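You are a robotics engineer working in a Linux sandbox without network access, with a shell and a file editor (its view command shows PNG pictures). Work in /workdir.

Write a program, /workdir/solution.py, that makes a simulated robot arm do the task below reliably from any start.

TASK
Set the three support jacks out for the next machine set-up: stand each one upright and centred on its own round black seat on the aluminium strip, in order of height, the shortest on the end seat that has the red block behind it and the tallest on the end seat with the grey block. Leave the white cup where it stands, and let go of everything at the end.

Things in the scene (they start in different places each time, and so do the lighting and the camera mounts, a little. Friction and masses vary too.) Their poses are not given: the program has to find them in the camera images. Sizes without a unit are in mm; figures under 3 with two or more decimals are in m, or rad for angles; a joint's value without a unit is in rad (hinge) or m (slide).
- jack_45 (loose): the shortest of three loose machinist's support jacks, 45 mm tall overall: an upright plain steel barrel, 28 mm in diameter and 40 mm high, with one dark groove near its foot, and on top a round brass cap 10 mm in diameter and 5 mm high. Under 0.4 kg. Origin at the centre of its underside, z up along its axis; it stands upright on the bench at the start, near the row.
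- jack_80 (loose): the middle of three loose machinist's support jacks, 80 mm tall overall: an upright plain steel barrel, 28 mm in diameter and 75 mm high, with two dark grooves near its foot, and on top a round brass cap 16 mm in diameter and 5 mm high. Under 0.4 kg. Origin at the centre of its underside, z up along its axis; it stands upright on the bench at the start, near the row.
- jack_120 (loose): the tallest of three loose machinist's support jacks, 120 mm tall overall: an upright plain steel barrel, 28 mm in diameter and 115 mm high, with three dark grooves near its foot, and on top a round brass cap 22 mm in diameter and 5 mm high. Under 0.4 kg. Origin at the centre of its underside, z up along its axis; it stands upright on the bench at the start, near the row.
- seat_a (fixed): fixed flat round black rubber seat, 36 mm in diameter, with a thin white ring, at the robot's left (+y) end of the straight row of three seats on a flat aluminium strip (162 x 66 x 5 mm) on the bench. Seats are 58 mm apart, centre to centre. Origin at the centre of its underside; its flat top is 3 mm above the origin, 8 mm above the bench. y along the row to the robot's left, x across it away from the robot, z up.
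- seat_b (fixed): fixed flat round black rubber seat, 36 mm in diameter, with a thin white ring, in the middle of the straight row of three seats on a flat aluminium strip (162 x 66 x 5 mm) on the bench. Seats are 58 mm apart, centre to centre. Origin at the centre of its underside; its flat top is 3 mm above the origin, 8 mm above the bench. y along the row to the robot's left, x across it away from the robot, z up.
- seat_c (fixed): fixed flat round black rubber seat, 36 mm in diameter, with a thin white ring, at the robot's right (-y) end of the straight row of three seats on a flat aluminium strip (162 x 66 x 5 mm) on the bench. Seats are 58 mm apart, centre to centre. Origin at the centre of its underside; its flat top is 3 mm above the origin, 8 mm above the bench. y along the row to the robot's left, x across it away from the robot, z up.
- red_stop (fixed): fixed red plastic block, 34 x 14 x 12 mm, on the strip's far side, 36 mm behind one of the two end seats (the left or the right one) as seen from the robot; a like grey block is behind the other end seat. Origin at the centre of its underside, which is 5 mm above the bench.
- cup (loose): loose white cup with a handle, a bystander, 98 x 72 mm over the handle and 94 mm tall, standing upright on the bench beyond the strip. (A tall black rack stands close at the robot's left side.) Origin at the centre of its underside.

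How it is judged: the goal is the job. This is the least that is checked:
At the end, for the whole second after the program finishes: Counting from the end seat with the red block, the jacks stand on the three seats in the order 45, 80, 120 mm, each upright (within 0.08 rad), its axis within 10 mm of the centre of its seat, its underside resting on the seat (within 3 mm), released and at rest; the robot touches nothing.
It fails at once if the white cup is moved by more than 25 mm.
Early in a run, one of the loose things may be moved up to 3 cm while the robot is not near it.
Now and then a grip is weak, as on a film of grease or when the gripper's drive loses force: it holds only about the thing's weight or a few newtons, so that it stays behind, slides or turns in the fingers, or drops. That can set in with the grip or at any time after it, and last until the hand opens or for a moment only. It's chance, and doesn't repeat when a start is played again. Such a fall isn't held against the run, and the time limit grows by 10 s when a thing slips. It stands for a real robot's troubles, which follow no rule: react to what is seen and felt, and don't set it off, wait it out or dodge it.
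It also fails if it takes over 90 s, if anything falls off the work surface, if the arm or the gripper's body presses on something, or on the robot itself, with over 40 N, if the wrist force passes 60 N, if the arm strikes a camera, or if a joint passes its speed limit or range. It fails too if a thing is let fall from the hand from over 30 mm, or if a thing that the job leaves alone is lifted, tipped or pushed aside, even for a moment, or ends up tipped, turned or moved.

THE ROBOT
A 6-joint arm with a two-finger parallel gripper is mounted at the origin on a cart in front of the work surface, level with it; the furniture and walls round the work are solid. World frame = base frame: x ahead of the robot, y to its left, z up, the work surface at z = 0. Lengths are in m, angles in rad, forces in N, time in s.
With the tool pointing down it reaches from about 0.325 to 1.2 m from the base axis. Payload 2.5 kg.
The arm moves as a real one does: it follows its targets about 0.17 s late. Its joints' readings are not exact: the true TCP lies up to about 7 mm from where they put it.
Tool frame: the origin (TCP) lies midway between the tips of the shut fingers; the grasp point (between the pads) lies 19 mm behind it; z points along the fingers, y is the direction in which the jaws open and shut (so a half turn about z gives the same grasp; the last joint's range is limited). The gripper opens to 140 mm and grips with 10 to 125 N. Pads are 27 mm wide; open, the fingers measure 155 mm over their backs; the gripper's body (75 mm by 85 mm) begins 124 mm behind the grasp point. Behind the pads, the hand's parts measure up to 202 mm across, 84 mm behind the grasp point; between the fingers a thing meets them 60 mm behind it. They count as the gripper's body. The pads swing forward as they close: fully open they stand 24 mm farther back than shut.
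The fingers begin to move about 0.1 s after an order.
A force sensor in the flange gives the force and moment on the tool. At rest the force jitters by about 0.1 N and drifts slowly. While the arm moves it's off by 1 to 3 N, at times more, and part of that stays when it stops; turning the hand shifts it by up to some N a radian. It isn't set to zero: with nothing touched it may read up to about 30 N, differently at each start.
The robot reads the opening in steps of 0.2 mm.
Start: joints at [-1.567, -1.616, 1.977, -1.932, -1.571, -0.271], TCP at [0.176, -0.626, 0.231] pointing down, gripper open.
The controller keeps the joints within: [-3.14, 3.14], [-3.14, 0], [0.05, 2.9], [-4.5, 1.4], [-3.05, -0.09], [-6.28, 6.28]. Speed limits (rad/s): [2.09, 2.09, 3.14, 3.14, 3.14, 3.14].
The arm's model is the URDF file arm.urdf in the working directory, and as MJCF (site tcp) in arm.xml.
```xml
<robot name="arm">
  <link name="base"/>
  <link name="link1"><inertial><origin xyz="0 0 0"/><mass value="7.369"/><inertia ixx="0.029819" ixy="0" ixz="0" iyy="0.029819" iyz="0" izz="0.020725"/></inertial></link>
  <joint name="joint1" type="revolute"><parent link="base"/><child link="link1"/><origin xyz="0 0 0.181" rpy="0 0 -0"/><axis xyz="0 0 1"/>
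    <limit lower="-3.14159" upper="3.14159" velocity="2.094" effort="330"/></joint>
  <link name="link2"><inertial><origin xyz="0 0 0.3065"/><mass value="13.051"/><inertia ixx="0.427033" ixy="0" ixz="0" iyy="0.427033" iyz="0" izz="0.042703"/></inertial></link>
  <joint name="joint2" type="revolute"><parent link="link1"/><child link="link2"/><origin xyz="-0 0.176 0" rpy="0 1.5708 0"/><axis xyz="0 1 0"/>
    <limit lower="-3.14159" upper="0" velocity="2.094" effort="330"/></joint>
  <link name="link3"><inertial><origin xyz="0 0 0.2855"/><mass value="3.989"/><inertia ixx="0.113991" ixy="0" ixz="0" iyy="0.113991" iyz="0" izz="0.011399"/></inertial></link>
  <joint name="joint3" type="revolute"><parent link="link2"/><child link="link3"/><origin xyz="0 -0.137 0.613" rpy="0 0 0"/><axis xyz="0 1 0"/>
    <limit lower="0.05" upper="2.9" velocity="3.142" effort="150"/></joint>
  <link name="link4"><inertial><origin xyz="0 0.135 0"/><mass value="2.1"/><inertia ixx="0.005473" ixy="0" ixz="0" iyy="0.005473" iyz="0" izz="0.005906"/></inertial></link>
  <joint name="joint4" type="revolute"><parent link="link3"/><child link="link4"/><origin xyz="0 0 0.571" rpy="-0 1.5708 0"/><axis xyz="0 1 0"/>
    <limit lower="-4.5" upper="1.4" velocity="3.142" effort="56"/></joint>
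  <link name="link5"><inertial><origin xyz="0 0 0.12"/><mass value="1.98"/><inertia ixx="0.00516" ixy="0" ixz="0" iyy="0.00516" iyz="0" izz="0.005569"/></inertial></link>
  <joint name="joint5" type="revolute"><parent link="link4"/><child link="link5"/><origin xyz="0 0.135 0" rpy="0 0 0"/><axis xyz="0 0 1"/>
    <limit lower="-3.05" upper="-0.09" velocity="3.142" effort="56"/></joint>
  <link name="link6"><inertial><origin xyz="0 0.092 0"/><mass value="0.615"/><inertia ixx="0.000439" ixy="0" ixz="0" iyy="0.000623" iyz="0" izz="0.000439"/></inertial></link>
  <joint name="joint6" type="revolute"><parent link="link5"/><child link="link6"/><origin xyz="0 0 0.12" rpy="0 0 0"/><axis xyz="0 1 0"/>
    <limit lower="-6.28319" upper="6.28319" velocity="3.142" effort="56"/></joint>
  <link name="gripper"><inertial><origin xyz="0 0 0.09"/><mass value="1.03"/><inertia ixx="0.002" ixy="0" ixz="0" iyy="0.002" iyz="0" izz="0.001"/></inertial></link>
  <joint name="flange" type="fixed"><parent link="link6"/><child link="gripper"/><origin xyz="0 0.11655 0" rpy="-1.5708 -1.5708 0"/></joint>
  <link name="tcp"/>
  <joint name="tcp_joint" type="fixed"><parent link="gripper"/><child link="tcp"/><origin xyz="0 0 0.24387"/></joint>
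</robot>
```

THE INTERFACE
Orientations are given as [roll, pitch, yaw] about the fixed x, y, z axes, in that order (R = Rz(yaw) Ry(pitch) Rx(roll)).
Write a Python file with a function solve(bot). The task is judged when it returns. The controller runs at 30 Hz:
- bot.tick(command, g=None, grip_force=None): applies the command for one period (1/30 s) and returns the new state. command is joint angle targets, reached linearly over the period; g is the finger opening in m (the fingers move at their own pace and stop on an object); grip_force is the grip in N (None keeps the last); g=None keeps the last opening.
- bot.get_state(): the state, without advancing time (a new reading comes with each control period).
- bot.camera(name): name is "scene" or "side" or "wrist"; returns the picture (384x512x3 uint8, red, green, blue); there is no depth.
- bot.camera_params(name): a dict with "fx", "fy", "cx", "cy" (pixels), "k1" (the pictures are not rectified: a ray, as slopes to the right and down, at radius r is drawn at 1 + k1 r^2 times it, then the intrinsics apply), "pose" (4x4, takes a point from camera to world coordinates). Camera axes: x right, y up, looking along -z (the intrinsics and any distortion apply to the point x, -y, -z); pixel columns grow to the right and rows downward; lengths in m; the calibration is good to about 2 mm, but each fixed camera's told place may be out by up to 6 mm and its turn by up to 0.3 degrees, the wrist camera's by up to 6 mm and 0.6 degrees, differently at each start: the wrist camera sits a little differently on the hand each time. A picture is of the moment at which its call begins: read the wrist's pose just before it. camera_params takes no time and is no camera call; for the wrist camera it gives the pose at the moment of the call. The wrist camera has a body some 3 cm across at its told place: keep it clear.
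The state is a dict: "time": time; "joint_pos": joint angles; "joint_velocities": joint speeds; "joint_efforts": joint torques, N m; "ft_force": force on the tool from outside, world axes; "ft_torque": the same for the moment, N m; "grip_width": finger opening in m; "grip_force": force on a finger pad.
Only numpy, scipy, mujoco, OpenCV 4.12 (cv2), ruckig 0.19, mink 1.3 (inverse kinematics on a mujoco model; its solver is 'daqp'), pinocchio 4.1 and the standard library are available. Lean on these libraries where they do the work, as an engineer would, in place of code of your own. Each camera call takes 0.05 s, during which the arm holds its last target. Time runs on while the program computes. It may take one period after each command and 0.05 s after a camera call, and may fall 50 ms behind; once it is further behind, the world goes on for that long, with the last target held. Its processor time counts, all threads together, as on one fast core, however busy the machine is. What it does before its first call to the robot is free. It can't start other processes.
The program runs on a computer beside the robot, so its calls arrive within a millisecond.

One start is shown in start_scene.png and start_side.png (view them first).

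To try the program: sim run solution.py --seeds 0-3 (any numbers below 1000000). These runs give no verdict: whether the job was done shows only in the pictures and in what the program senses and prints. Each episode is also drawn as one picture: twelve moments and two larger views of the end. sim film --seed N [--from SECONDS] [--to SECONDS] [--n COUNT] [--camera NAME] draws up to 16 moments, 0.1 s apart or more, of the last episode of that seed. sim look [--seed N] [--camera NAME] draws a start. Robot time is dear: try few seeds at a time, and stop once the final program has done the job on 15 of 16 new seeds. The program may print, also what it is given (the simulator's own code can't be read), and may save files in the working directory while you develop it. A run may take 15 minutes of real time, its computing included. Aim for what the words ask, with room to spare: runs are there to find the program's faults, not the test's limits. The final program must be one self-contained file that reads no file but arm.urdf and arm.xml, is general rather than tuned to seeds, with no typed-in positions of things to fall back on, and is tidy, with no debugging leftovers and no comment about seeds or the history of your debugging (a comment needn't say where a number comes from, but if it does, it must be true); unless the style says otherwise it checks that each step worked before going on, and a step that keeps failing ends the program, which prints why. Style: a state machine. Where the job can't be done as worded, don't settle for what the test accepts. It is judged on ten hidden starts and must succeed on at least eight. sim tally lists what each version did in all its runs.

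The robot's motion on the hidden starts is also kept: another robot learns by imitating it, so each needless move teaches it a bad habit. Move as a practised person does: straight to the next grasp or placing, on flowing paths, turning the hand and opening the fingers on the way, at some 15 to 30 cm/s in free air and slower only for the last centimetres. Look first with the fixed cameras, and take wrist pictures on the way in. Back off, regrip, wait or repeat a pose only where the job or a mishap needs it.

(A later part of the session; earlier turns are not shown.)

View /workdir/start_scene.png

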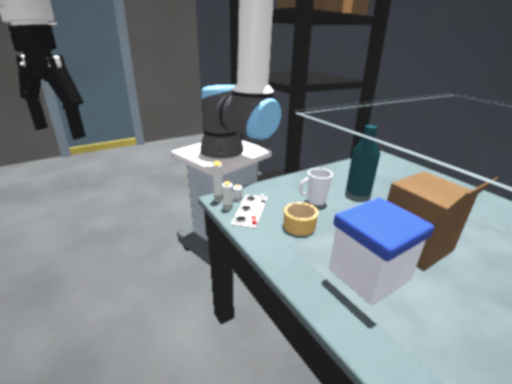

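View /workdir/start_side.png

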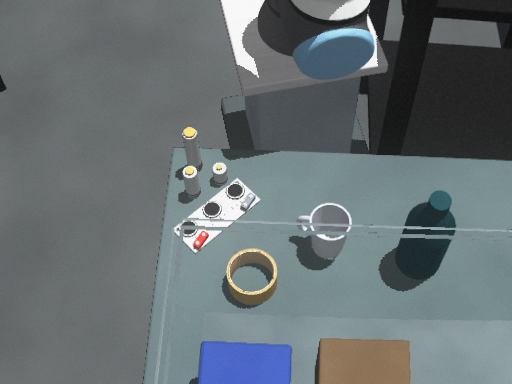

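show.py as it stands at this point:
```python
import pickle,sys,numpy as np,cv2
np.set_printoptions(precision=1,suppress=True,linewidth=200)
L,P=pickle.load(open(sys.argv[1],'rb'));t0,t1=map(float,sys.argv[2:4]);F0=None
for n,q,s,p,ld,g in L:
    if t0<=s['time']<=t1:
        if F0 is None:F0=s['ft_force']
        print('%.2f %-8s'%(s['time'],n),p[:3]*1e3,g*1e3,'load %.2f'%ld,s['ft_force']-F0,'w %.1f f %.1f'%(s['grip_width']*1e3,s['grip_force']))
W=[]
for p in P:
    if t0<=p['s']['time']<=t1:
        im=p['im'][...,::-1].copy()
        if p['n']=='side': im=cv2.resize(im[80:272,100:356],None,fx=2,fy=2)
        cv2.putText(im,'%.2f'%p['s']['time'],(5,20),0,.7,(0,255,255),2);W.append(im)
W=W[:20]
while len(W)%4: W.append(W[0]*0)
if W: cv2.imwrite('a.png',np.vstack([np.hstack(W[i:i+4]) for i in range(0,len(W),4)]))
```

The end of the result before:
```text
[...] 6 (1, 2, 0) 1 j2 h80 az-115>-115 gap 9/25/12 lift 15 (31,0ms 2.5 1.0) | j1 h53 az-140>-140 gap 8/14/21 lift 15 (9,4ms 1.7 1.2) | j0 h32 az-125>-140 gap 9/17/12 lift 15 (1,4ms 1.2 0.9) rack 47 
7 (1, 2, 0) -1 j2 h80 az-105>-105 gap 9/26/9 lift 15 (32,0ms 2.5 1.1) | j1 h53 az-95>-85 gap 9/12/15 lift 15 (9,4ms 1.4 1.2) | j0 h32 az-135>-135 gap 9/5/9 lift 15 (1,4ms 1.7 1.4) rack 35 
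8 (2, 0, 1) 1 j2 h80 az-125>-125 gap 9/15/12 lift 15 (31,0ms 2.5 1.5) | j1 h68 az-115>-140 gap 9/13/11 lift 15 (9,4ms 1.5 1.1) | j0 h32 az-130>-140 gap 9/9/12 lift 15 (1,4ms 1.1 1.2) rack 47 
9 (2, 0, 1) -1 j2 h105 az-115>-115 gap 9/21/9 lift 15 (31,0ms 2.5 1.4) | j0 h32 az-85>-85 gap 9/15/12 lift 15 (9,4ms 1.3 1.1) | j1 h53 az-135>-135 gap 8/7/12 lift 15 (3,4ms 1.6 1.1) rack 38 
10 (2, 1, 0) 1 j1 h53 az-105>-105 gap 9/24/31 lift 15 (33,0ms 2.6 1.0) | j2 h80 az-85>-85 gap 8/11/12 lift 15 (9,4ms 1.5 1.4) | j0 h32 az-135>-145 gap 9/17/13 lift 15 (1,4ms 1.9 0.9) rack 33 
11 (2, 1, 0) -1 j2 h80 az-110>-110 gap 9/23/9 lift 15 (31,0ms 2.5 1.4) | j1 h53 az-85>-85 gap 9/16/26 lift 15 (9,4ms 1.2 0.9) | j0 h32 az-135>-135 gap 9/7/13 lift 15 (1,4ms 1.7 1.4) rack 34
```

```bash
cd /workdir; cat solution.py wrap.txt > dev.py; sim run dev.py --seeds 6-11
```

```text
seed 6: ran (14.33 s)
  peaks (forces smoothed over 0.04 s; joint_speed as a share of its limit): {'wrist_N': 16.37, 'joint_speed': 0.56}
  printed:
    3.12 grip 2 0.08 [-105. -105.] w 26.6 inhand [  0.2  -0.  -80. ]
    6.83 grip 1 0.053 [-140. -140.] w 25.4 inhand [  0.2   0.  -53.1]
      8.0 s  jack_80: it slips in the fingers
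      8.2 s  jack_80: no touch-down was felt
    10.38 grip 0 0.032 [-140. -145.] w 25.2 inhand [  0.1   0.2 -32.4]
     12.9 s  OK
    err [[-0.4, 0.2, 0.0], [-3.3, -3.0, 0.0], [-1.3, -0.7, 0.0]] red 1
    data/run_1799225620626.pkl
seed 7: ran (14.78 s)
  peaks (forces smoothed over 0.04 s; joint_speed as a share of its limit): {'wrist_N': 12.46, 'joint_speed': 0.58}
  printed:
    3.12 grip 1 0.053 [-100. -100.] w 25.4 inhand [  0.4   0.3 -53. ]
    6.52 grip 2 0.08 [-90. -85.] w 26.6 inhand [  0.3   0.4 -80.2]
    10.55 grip 0 0.032 [-140. -145.] w 25.2 inhand [  0.1   0.2 -32.1]
     13.4 s  OK
    err [[-0.7, 0.2, 0.0], [-0.7, -1.2, 0.0], [0.3, -0.4, 0.0]] red 1
    data/run_1799225623619.pkl
seed 8: ran (14.23 s)
  peaks (forces smoothed over 0.04 s; joint_speed as a share of its limit): {'wrist_N': 9.25, 'joint_speed': 0.56}
  printed:
      1.4 s  jack_45 found in a new place
    3.02 grip 2 0.105 [-110. -110.] w 26.4 inhand [ 6.00e-01 -1.00e-01 -1.05e+02]
    6.53 grip 1 0.053 [-135. -135.] w 25.4 inhand [  0.5   0.  -53.1]
    10.00 grip 0 0.032 [-85. -80.] w 25.2 inhand [  0.2   0.2 -31.8]
     12.8 s  OK
    err [[-0.2, -0.3, 0.0], [-0.8, -0.0, 0.0], [-0.9, -0.4, 0.0]] red -1
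    data/run_1799225628707.pkl
seed 9: ran (14.63 s)
  peaks (forces smoothed over 0.04 s; joint_speed as a share of its limit): {'wrist_N': 14.53, 'joint_speed': 0.57}
  printed:
      1.4 s  jack_45 found in a new place
    3.15 grip 1 0.053 [-110. -110.] w 25.4 inhand [ -0.6  -0.  -53. ]
    6.70 grip 2 0.105 [-115. -115.] w 26.4 inhand [   0.2    0.  -105.1]
    10.37 grip 0 0.032 [-150. -145.] w 25.2 inhand [ -0.1   0.1 -32.2]
     13.2 s  OK
    err [[0.4, 0.3, 0.0], [-0.5, 0.3, 0.0], [-1.3, 0.2, 0.0]] red -1
    data/run_1799225627862.pkl
seed 10: ran (14.65 s)
  peaks (forces smoothed over 0.04 s; joint_speed as a share of its limit): {'wrist_N': 11.81, 'joint_speed': 0.57}
  printed:
    3.12 grip 1 0.053 [-105. -105.] w 25.4 inhand [ -0.2   0.3 -53.1]
    6.63 grip 2 0.08 [-85. -85.] w 26.6 inhand [  0.3   0.3 -80.1]
    10.80 grip 0 0.032 [-140. -145.] w 25.2 inhand [  0.4   0.2 -32.3]
     13.2 s  OK
    err [[-0.7, 0.2, 0.0], [-0.9, -0.5, 0.0], [0.3, -0.4, 0.0]] red 1
    data/run_1799225634065.pkl
seed 11: ran (11.85 s)
  peaks (forces smoothed over 0.04 s; joint_speed as a share of its limit): {'wrist_N': 8.07, 'joint_speed': 0.56}
  printed:
      1.9 s  jack_45 found in a new place
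    3.08 grip 2 0.08 [-115. -115.] w 26.6 inhand [  1.1  -1.1 -79.9]
      3.8 s  jack_120: it slips in the fingers
    6.60 grip 2 0.08 [-125. -125.] w 26.4 inhand [ -0.2   0.3 -80. ]
      7.8 s  jack_120: it slips in the fingers
      8.0 s  jack_120: no touch-down was felt
     10.5 s  FAILED jack_120 no longer stands upright in view
    err [[-14.0, -105.8, -8.0], [-59.3, 21.4, -8.0], [-13.8, -9.9, -3.0]] red 1
    data/run_1799225637367.pkl
seed 6 drawn, picture: /workdir/pics/film_17_6.png
seed 7 drawn, picture: /workdir/pics/film_17_7.png
seed 8 drawn, picture: /workdir/pics/film_17_8.png
seed 9 drawn, picture: /workdir/pics/film_17_9.png
seed 10 drawn, picture: /workdir/pics/film_17_10.png
seed 11 drawn, picture: /workdir/pics/film_17_11.png
6 run
```

```bash
cd /workdir; python show.py data/run_1799225620626.pkl 6.8 8.9 | cut -c1-120; cp a.png b.png; python show.py data/run_1799225637367.pkl 3.0 9.6 | awk '$1<4.6 || ($1>6.6&&$1<8.5)'| cut -c1-120; sim film --seed 11 --from 3.2 --to 9.2 --n 16 --camera side
```

View /workdir/a.png

View /workdir/b.png

```text
6.80 grip     [ 320.5 -289.6   53. ] [ 319.7 -291.6   54.1] load 0.01 [0. 0. 0.] w 29.9 f 0.0
6.83 grip     [ 320.5 -289.6   53. ] [ 319.7 -291.7   54.2] load -1.27 [-1.3  1.   4.7] w 25.4 f 27.6
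6.92 carry    [ 320.3 -289.3   53.1] [ 319.7 -291.6   54.2] load -0.24 [-0.8 -0.3  1.5] w 25.4 f 27.4
6.95 carry    [ 320.3 -289.3   53.3] [ 319.7 -291.7   54.2] load -0.08 [-0.6 -0.1  0.8] w 25.4 f 27.4
6.98 carry    [ 320.3 -289.3   54. ] [ 319.7 -291.6   54.2] load 0.28 [-0.3 -0.2 -0.7] w 25.4 f 27.4
7.02 carry    [ 320.3 -289.3   55.3] [ 319.7 -291.6   54.3] load 0.59 [-0.3  0.  -2. ] w 25.4 f 27.3
7.05 carry    [ 320.3 -289.3   57.5] [ 319.7 -291.5   54.8] load 0.61 [-0.5  0.3 -2.6] w 25.4 f 27.3
7.08 carry    [ 320.5 -289.4   60.4] [ 319.7 -291.5   55.7] load 0.61 [-0.6 -0.3 -3. ] w 25.4 f 27.3
7.12 carry    [ 321.2 -289.7   63.1] [ 319.7 -291.4   57.3] load 0.61 [-0.5  0.6 -3.2] w 25.4 f 27.3
7.20 carry    [ 322.4 -290.3   64.9] [ 320.4 -291.9   63.7] load 0.42 [-0.1 -0.3 -1.4] w 25.4 f 27.3
7.23 carry    [ 324.5 -291.2   66.1] [ 320.9 -292.2   65.8] load 0.53 [-0.8  0.  -1.2] w 25.4 f 27.3
7.27 carry    [ 327.5 -292.6   66.9] [ 321.7 -292.7   67.3] load 0.54 [-1.4  0.9 -0.9] w 25.4 f 27.3
7.30 carry    [ 331.1 -294.1   67.4] [ 323.2 -293.3   68.4] load 0.55 [-1.9  0.8 -0.4] w 25.4 f 27.3
7.33 carry    [ 335.5 -295.8   67.7] [ 325.5 -294.4   68.9] load 0.56 [-1.6  0.8 -0.9] w 25.4 f 27.3
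7.37 carry    [ 340.5 -297.4   67.9] [ 328.6 -295.8   69.3] load 0.58 [-1.9  0.3 -1. ] w 25.4 f 27.3
7.40 carry    [ 346.  -298.9   68. ] [ 332.5 -297.4   69.5] load 0.57 [-1.3  0.7 -0.9] w 25.4 f 27.3
7.43 carry    [ 351.6 -299.9   68. ] [ 337.1 -299.1   69.4] load 0.58 [-1.2  0.6 -1. ] w 25.4 f 27.3
7.47 carry    [ 357.2 -300.4   68. ] [ 342.3 -300.8   69.4] load 0.57 [-0.8 -1.4 -1.1] w 25.4 f 27.3
7.50 carry    [ 362.9 -300.6   68. ] [ 347.8 -302.1   69.3] load 0.57 [-1.1 -1.2 -2.4] w 25.4 f 27.3
7.53 carry    [ 368.5 -300.3   68. ] [ 353.5 -303.1   69.3] load 0.57 [-0.7 -1.5 -2.1] w 25.4 f 27.3
7.57 carry    [ 374.2 -299.6   68. ] [ 359.2 -303.5   69.2] load 0.58 [-1.3 -2.  -2. ] w 25.4 f 27.3
7.65 carry    [ 379.7 -298.6   68. ] [ 373.2 -302.7   69. ] load 0.45 [ 1.3 -0.  -2.1] w 25.4 f 27.3
7.68 carry    [ 385.2 -297.2   68. ] [ 377.7 -301.9   69. ] load 0.60 [ 0.5  0.  -2.1] w 25.4 f 27.3
7.72 carry    [ 390.6 -295.5   68. ] [ 381.7 -301.1   69. ] load 0.59 [-0.6 -1.  -0.9] w 25.4 f 27.3
7.75 carry    [ 395.9 -293.3   68. ] [ 385.8 -300.1   69. ] load 0.59 [-0.6 -1.3 -1.8] w 25.4 f 27.3
7.78 carry    [ 400.9 -290.8   68. ] [ 390.2 -298.7   69. ] load 0.58 [-1.3 -0.4 -1.6] w 25.4 f 27.3
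7.82 carry    [ 405.8 -287.8   68. ] [ 394.7 -296.9   69. ] load 0.56 [-0.3 -1.2 -1.7] w 25.4 f 27.3
7.85 carry    [ 410.3 -284.6   67.9] [ 399.3 -294.7   69. ] load 0.57 [-0.7 -0.9 -1.1] w 25.4 f 27.3
7.88 carry    [ 414.1 -281.6   67.9] [ 403.9 -291.9   68.9] load 0.55 [-0.2 -1.  -0.8] w 25.4 f 27.3
7.92 carry    [ 417.3 -278.8   67.7] [ 408.4 -288.9   68.9] load 0.53 [-0.1 -1.1 -1.8] w 25.4 f 27.3
7.95 carry    [ 420.  -276.3   67.5] [ 412.4 -285.7   68.8] load 0.52 [ 0.3 -0.6 -1.3] w 25.4 f 27.3
7.98 carry    [ 422.1 -274.3   67.2] [ 415.9 -282.6   68.7] load 0.53 [ 0.5 -0.5 -1.8] w 25.4 f 27.3
8.02 carry    [ 423.7 -272.8   66.6] [ 418.8 -279.7   68.6] load 0.53 [ 0.8  0.3 -2. ] w 25.4 f 27.3
8.10 carry    [ 419.4 -277.5   67.5] [ 423.6 -274.8   67.7] load 0.57 [-0.2 -0.3 -1.5] w 25.4 f 27.3
8.13 set_down [ 419.4 -277.5   67.5] [ 424.6 -273.6   67.3] load 0.46 [ 1.6  1.2 -2.1] w 25.4 f 27.3
8.17 set_down [ 419.4 -277.5   67.5] [ 424.2 -273.6   67.2] load 0.62 [ 0.9  1.4 -2.3] w 25.4 f 27.3
8.20 release  [ 424.8 -271.3   66.1] [ 423.1 -274.7   67.5] load 0.59 [-0.3 -0.3 -1.8] w 25.4 f 27.3
8.23 release  [ 424.8 -271.3   66.1] [ 422.1 -276.1   67.7] load 0.65 [-1.2 -1.8 -1.8] w 25.4 f 27.3
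8.27 release  [ 424.8 -271.3   66.1] [ 421.9 -276.6   67.8] load 0.51 [-0.6 -1.8 -1.5] w 25.4 f 27.3
8.30 release  [ 424.8 -271.3   66.1] [ 422.3 -276.2   67.8] load -0.02 [-0.4 -0.4 -0.6] w 31.4 f 0.0
8.33 release  [ 424.8 -271.3   66.1] [ 422.7 -275.6   67.6] load 0.02 [-0.7  0.   0.2] w 39.4 f 0.0
8.37 release  [ 424.8 -271.3   66.1] [ 423.1 -275.    67.5] load 0.01 [-0.4 -0.2  0.2] w 46.7 f 0.0
8.40 refind   [ 424.8 -271.3   66.1] [ 423.4 -274.5   67.4] load 0.03 [0.  0.1 0.2] w 47.8 f 0.0
8.43 refind   [ 424.8 -271.3   66.1] [ 423.7 -274.2   67.4] load 0.02 [-0.1  0.2  0.2] w 48.0 f 0.0
8.47 refind   [ 424.8 -271.3   66.1] [ 423.8 -274.    67.3] load 0.02 [-0.6 -0.1 -0.3] w 48.0 f 0.0
8.50 refind   [ 424.8 -271.3   66.1] [ 423.9 -273.9   67.3] load 0.02 [-0.4  0.1 -0.1] w 48.0 f 0.0
8.53 refind   [ 424.8 -271.3   66.1] [ 424.  -273.8   67.3] load 0.02 [-0.5 -0.2  0.2] w 48.0 f 0.0
8.57 refind   [ 424.8 -271.3   66.1] [ 424.1 -273.7   67.3] load 0.02 [-0.2  0.2  0.4] w 48.0 f 0.0
8.70 reach    [ 424.2 -270.9   65.5] [ 424.1 -273.6   67.2] load 0.01 [-0.1 -0.   0.5] w 48.0 f 0.0
8.73 reach    [ 424.1 -271.    65.6] [ 424.1 -273.6   67.2] load 0.01 [-0.2 -0.2  0.5] w 48.0 f 0.0
8.77 reach    [ 423.6 -271.4   65.8] [ 424.1 -273.6   67.3] load 0.02 [-0.3  0.2  0.2] w 48.0 f 0.0
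8.80 reach    [ 422.7 -272.2   66.4] [ 424.  -273.7   67.3] load 0.02 [-0.2  0.4 -0.1] w 48.0 f 0.0
8.83 reach    [ 421.2 -273.4   67.3] [ 423.7 -273.9   67.5] load 0.01 [0.1 0.3 0.3] w 48.0 f 0.0
8.87 reach    [ 419.1 -275.2   68.6] [ 423.1 -274.4   67.9] load 0.02 [0.4 0.1 0.1] w 48.0 f 0.0
8.90 reach    [ 416.5 -277.4   70.2] [ 421.9 -275.3   68.6] load 0.00 [ 0.7  0.3 -0.4] w 48.0 f 0.0
3.02 grip     [ 321.6 -288.    80. ] [ 321.8 -289.5   80.9] load -0.00 [0. 0. 0.] w 38.1 f 0.0
3.05 grip     [ 321.6 -288.    80. ] [ 321.8 -289.6   80.9] load -0.00 [-0.3  0.1  0.3] w 29.9 f 0.0
3.08 grip     [ 321.6 -288.    80. ] [ 321.8 -289.6   81. ] load -0.79 [-1.2 -0.2  3.3] w 26.6 f 27.1
3.17 carry    [ 321.5 -289.2   80. ] [ 321.8 -289.7   81. ] load -0.43 [-0.6 -0.6  1.7] w 26.6 f 27.0
3.20 carry    [ 321.5 -289.2   80.2] [ 321.8 -289.7   81. ] load -0.37 [-0.3 -0.1  1.2] w 26.6 f 27.0
3.23 carry    [ 321.5 -289.2   80.8] [ 321.8 -289.7   81.1] load -0.06 [-0.2 -0.5  0.1] w 26.6 f 26.9
3.27 carry    [ 321.5 -289.2   82.1] [ 321.8 -289.7   81.2] load 0.62 [-0.3 -0.3 -2.9] w 26.6 f 26.8
3.30 carry    [ 321.5 -289.3   84.3] [ 321.7 -289.7   81.6] load 0.61 [-0.5 -0.4 -3.2] w 26.6 f 26.8
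3.33 carry    [ 321.6 -289.6   87.2] [ 321.7 -289.6   82.5] load 0.64 [ 0.5 -0.1 -4. ] w 26.6 f 26.8
3.37 carry    [ 321.9 -290.6   89.6] [ 321.8 -289.6   84.1] load 0.61 [-0.2  0.7 -3.5] w 26.6 f 26.8
3.45 carry    [ 322.5 -292.4   91.2] [ 322.2 -290.8   90.2] load 0.48 [ 0.5 -0.  -1. ] w 26.6 f 26.9
3.48 carry    [ 323.4 -295.2   92.5] [ 322.4 -291.8   92.1] load 0.52 [-0.1  0.5 -0.9] w 26.6 f 26.9
3.52 carry    [ 324.6 -298.7   93.2] [ 322.8 -292.9   93.5] load 0.51 [-1.2  0.9 -0.9] w 26.6 f 26.9
3.55 carry    [ 325.9 -303.    93.8] [ 323.4 -294.8   94.5] load 0.54 [-1.4  1.5 -0.8] w 26.6 f 26.9
3.58 carry    [ 327.6 -307.9   94.2] [ 324.4 -297.6   95.2] load 0.55 [-0.8  1.3 -1.5] w 26.6 f 26.9
3.62 carry    [ 329.5 -313.2   94.5] [ 325.5 -301.3   95.6] load 0.56 [-0.4  0.7 -1.7] w 26.6 f 26.9
3.65 carry    [ 331.5 -318.4   94.7] [ 327.  -305.8   95.9] load 0.56 [-0.8  2.  -1.1] w 26.6 f 26.9
3.68 carry    [ 333.8 -323.7   94.8] [ 328.7 -310.9   96. ] load 0.59 [-1.1  1.4 -1.4] w 26.6 f 26.9
3.72 carry    [ 336.2 -328.8   94.9] [ 330.7 -316.2   96.2] load 0.59 [-1.3  0.8 -2.4] w 26.6 f 26.9
3.75 carry    [ 338.9 -333.7   95. ] [ 332.8 -321.6   96.2] load 0.58 [-0.4  0.6 -2.4] w 26.6 f 26.9
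3.78 carry    [ 341.9 -338.6   95. ] [ 335.1 -326.9   96.3] load 0.59 [-0.6  0.1 -1.9] w 26.6 f 26.9
3.82 carry    [ 345.2 -343.1   95. ] [ 337.7 -332.1   96.3] load 0.59 [-0.5  0.3 -3. ] w 26.6 f 26.9
3.90 carry    [ 337.4 -331.6   95.2] [ 345.1 -344.    96.2] load 0.63 [ 0.7 -1.2 -3.3] w 26.6 f 26.9
3.93 set_down [ 337.4 -331.6   95.2] [ 347.4 -347.2   96.2] load 0.81 [ 4.9 -6.  -2.7] w 26.6 f 26.9
3.97 set_down [ 337.4 -331.6   95.2] [ 347.1 -347.2   96.1] load 0.52 [ 2.6 -4.7 -1.3] w 26.6 f 26.9
4.00 set_down [ 337.4 -331.6   92.8] [ 345.3 -344.3   96.2] load 0.50 [ 0.7 -0.9 -1.7] w 26.6 f 26.9
4.03 set_down [ 337.4 -331.6   90.8] [ 343.3 -340.9   96. ] load 0.35 [-0.3  1.1 -0.1] w 26.6 f 26.8
4.07 set_down [ 337.4 -331.6   89.4] [ 341.7 -338.3   94.9] load 0.61 [-0.7  0.  -1. ] w 26.6 f 26.8
4.10 set_down [ 337.4 -331.6   88.2] [ 340.4 -336.3   93.1] load 0.62 [-0.5 -0.1 -2.3] w 26.6 f 26.8
4.13 set_down [ 337.4 -331.6   87.3] [ 339.5 -334.9   91.4] load 0.60 [-0.8 -0.1 -3.2] w 26.6 f 26.8
4.17 set_down [ 337.4 -331.6   86.6] [ 339.  -333.9   89.9] load 0.59 [-0.4 -0.  -2.6] w 26.6 f 26.8
4.20 set_down [ 337.4 -331.6   86.1] [ 338.5 -333.2   88.8] load 0.59 [-0.6  0.4 -3.1] w 26.6 f 26.8
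4.23 set_down [ 337.4 -331.6   85.7] [ 338.2 -332.8   87.9] load 0.58 [-0.   0.4 -2.2] w 26.6 f 26.8
4.27 set_down [ 337.4 -331.6   85.3] [ 338.1 -332.5   87.2] load 0.58 [-0.2  0.  -2.2] w 26.6 f 26.8
4.30 set_down [ 337.4 -331.6   85.1] [ 337.9 -332.4   86.7] load 0.57 [-0.4 -0.1 -2.8] w 26.6 f 26.8
4.33 set_down [ 337.4 -331.6   84.9] [ 337.9 -332.2   86.4] load 0.58 [-0.1 -0.7 -2.2] w 26.6 f 26.8
4.37 set_down [ 337.4 -331.6   84.7] [ 337.8 -332.2   86.1] load 0.58 [ 0.2 -0.3 -2. ] w 26.6 f 26.8
4.40 set_down [ 337.4 -331.6   84.6] [ 337.8 -332.1   85.9] load 0.58 [ 0.1 -0.4 -1.8] w 26.6 f 26.8
4.43 set_down [ 337.4 -331.6   84.4] [ 337.7 -332.1   85.7] load 0.58 [ 0.3 -0.1 -2. ] w 26.6 f 26.8
4.47 set_down [ 337.4 -331.6   84.2] [ 337.7 -332.1   85.6] load 0.58 [ 0.  -0.2 -1.6] w 26.6 f 26.8
4.50 set_down [ 337.4 -331.6   84.1] [ 337.7 -332.1   85.4] load 0.57 [ 0.1 -0.7 -1.8] w 26.6 f 26.8
4.53 set_down [ 337.4 -331.6   83.9] [ 337.7 -332.1   85.3] load 0.58 [ 0.1  0.  -1.5] w 26.6 f 26.8
4.57 set_down [ 337.4 -331.6   83.7] [ 337.7 -332.1   85.1] load 0.57 [ 0.3 -0.4 -1.8] w 26.6 f 26.8
6.68 carry    [ 336.5 -330.8   80. ] [ 336.6 -332.5   81.8] load -0.92 [-1.2  0.4  3.4] w 26.4 f 27.3
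6.72 carry    [ 336.5 -330.8   80.2] [ 336.6 -332.5   81.8] load -0.85 [-0.9 -0.4  3.1] w 26.4 f 27.3
6.75 carry    [ 336.5 -330.8   80.9] [ 336.6 -332.5   81.8] load -0.52 [-1.2  0.2  2.4] w 26.4 f 27.2
6.78 carry    [ 336.5 -330.8   82.2] [ 336.6 -332.5   81.9] load 0.61 [-0.7  0.1 -2.5] w 26.4 f 27.1
6.82 carry    [ 336.6 -330.9   84.3] [ 336.5 -332.4   82.3] load 0.62 [-0.8  0.9 -3.5] w 26.4 f 27.1
6.85 carry    [ 336.8 -331.2   87.3] [ 336.5 -332.4   83.2] load 0.64 [-0.7  0.5 -3.6] w 26.4 f 27.1
6.88 carry    [ 337.3 -332.    89.6] [ 336.5 -332.3   84.8] load 0.62 [-0.7  0.1 -2.9] w 26.4 f 27.1
6.97 carry    [ 338.4 -333.6   91.3] [ 337.2 -333.4   90.9] load 0.46 [ 0.1 -0.4 -1.5] w 26.4 f 27.1
7.00 carry    [ 340.  -336.    92.5] [ 337.7 -334.3   92.8] load 0.53 [-1.   0.7 -1.2] w 26.4 f 27.1
7.03 carry    [ 342.  -339.1   93.3] [ 338.4 -335.3   94.2] load 0.54 [-1.4  1.8 -1.5] w 26.4 f 27.1
7.07 carry    [ 344.5 -342.8   93.8] [ 339.5 -336.9   95.2] load 0.55 [-1.8  1.7 -2. ] w 26.4 f 27.0
7.10 carry    [ 347.3 -347.1   94.2] [ 341.1 -339.4   95.9] load 0.56 [-2.4  1.  -1.7] w 26.4 f 27.0
7.13 carry    [ 350.7 -351.6   94.5] [ 343.2 -342.6   96.3] load 0.57 [-2.2  1.6 -1.6] w 26.4 f 27.0
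7.17 carry    [ 354.2 -356.    94.7] [ 345.8 -346.5   96.5] load 0.58 [-2.2  1.4 -2.2] w 26.4 f 27.0
7.20 carry    [ 358.  -360.2   94.9] [ 348.8 -350.9   96.7] load 0.60 [-1.3  0.6 -2. ] w 26.4 f 27.0
7.23 carry    [ 362.2 -364.    94.9] [ 352.2 -355.4   96.8] load 0.59 [-1.5  0.2 -2.3] w 26.4 f 27.1
7.27 carry    [ 366.7 -367.3   95. ] [ 355.9 -359.9   96.9] load 0.60 [-0.7  0.8 -2.7] w 26.4 f 27.1
7.30 carry    [ 371.3 -369.6   95. ] [ 359.9 -364.1   96.9] load 0.61 [-2.  -1.2 -2.2] w 26.4 f 27.1
7.33 carry    [ 375.6 -370.8   95. ] [ 364.2 -367.8   96.9] load 0.61 [-1.7 -1.4 -2.7] w 26.4 f 27.0
7.42 carry    [ 380.  -370.9   95. ] [ 375.2 -373.3   96.8] load 0.52 [-0.  -1.3 -2.3] w 26.4 f 27.0
7.45 carry    [ 384.8 -369.9   95. ] [ 378.7 -374.1   96.7] load 0.63 [-0.9 -0.3 -2.2] w 26.4 f 27.0
7.48 carry    [ 390.  -367.8   95. ] [ 381.9 -374.2   96.7] load 0.63 [-2.1 -1.2 -2.7] w 26.4 f 27.0
7.52 carry    [ 394.9 -365.1   95. ] [ 385.4 -373.5   96.6] load 0.62 [-2.8 -1.6 -2.2] w 26.4 f 27.0
7.55 carry    [ 399.6 -361.9   95. ] [ 389.5 -371.9   96.6] load 0.58 [-2.4 -1.8 -1.7] w 26.4 f 27.0
7.58 carry    [ 404.1 -358.5   95. ] [ 394.  -369.4   96.6] load 0.57 [-1.7 -0.8 -2.7] w 26.4 f 27.1
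7.62 carry    [ 408.5 -354.9   95. ] [ 398.4 -366.2   96.6] load 0.58 [-1.2 -0.4 -2.2] w 26.4 f 27.1
7.65 carry    [ 412.8 -351.1   95. ] [ 402.8 -362.7   96.6] load 0.57 [-0.3 -0.2 -1.7] w 26.4 f 27.0
7.68 carry    [ 417.  -347.4   95. ] [ 407.1 -358.9   96.6] load 0.58 [-1.1 -0.5 -1.3] w 26.4 f 27.0
7.72 carry    [ 421.3 -343.7   95. ] [ 411.4 -355.1   96.6] load 0.56 [-0.8  0.5 -1.8] w 26.4 f 27.0
7.75 carry    [ 425.6 -340.    95. ] [ 415.6 -351.2   96.6] load 0.56 [-0.8 -0.7 -1.5] w 26.4 f 27.0
7.78 carry    [ 429.9 -336.4   95. ] [ 419.8 -347.3   96.6] load 0.57 [-0.1 -0.2 -1.6] w 26.4 f 27.0
7.82 carry    [ 434.3 -332.8   94.9] [ 424.  -343.5   96.6] load 0.58 [-1.1  0.2 -1.5] w 26.4 f 27.0
7.90 carry    [ 424.  -341.9   94.9] [ 434.5 -334.6   96.5] load 0.46 [-0.5  0.3 -2. ] w 26.4 f 27.0
7.93 set_down [ 424.  -341.9   94.9] [ 437.3 -332.1   96.5] load 0.14 [ 4.6  4.5 -1.9] w 26.4 f 27.0
7.97 set_down [ 424.  -341.9   94.9] [ 436.9 -331.9   96.5] load 0.71 [ 2.4  4.2 -2.3] w 26.4 f 27.0
8.00 release  [ 436.9 -330.2   94.8] [ 434.4 -333.9   96.5] load 0.69 [-0.6  0.9 -1.5] w 26.4 f 27.0
8.03 release  [ 436.9 -330.2   94.8] [ 432.  -336.3   96.5] load 0.87 [-4.8 -3.  -2.4] w 26.4 f 27.1
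8.07 release  [ 436.9 -330.2   94.8] [ 431.5 -337.3   96.5] load 0.52 [-2.7 -2.6 -1.5] w 26.4 f 27.1
8.10 release  [ 436.9 -330.2   94.8] [ 432.3 -336.6   96.5] load -0.09 [-0.8 -0.3  0.5] w 32.3 f 0.0
8.13 release  [ 436.9 -330.2   94.8] [ 433.4 -335.5   96.5] load -0.02 [-0.  -0.5 -0.8] w 40.6 f 0.0
8.17 refind   [ 436.9 -330.2   94.8] [ 434.4 -334.4   96.5] load 0.00 [ 0.   0.1 -0.1] w 47.0 f 0.0
8.20 refind   [ 436.9 -330.2   94.8] [ 435.1 -333.5   96.5] load 0.00 [-0.2  0.2 -0.4] w 47.8 f 0.0
8.23 refind   [ 436.9 -330.2   94.8] [ 435.7 -333.    96.5] load -0.00 [-1.  -0.3 -0.1] w 48.0 f 0.0
8.27 refind   [ 436.9 -330.2   94.8] [ 436.1 -332.6   96.5] load -0.01 [-0.8 -0.2 -0. ] w 48.0 f 0.0
8.30 refind   [ 436.9 -330.2   94.8] [ 436.3 -332.3   96.5] load -0.00 [-1.  -0.6  0.1] w 48.0 f 0.0
8.33 refind   [ 436.9 -330.2   94.8] [ 436.5 -332.2   96.5] load -0.00 [-0.5 -0.6 -0.3] w 48.0 f 0.0
8.42 refind   [ 436.6 -330.3   94.5] [ 436.8 -331.9   96.5] load -0.00 [-0.9 -0.7  0. ] w 48.0 f 0.0
8.45 refind   [ 436.6 -330.4   94.7] [ 436.8 -331.9   96.5] load -0.00 [-1.1 -0.8 -0.2] w 48.0 f 0.0
8.48 refind   [ 436.3 -330.7   95.1] [ 436.8 -331.9   96.5] load -0.00 [-1.1 -0.1 -0.2] w 48.0 f 0.0
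picture: /workdir/pics/part_0_11.png
```

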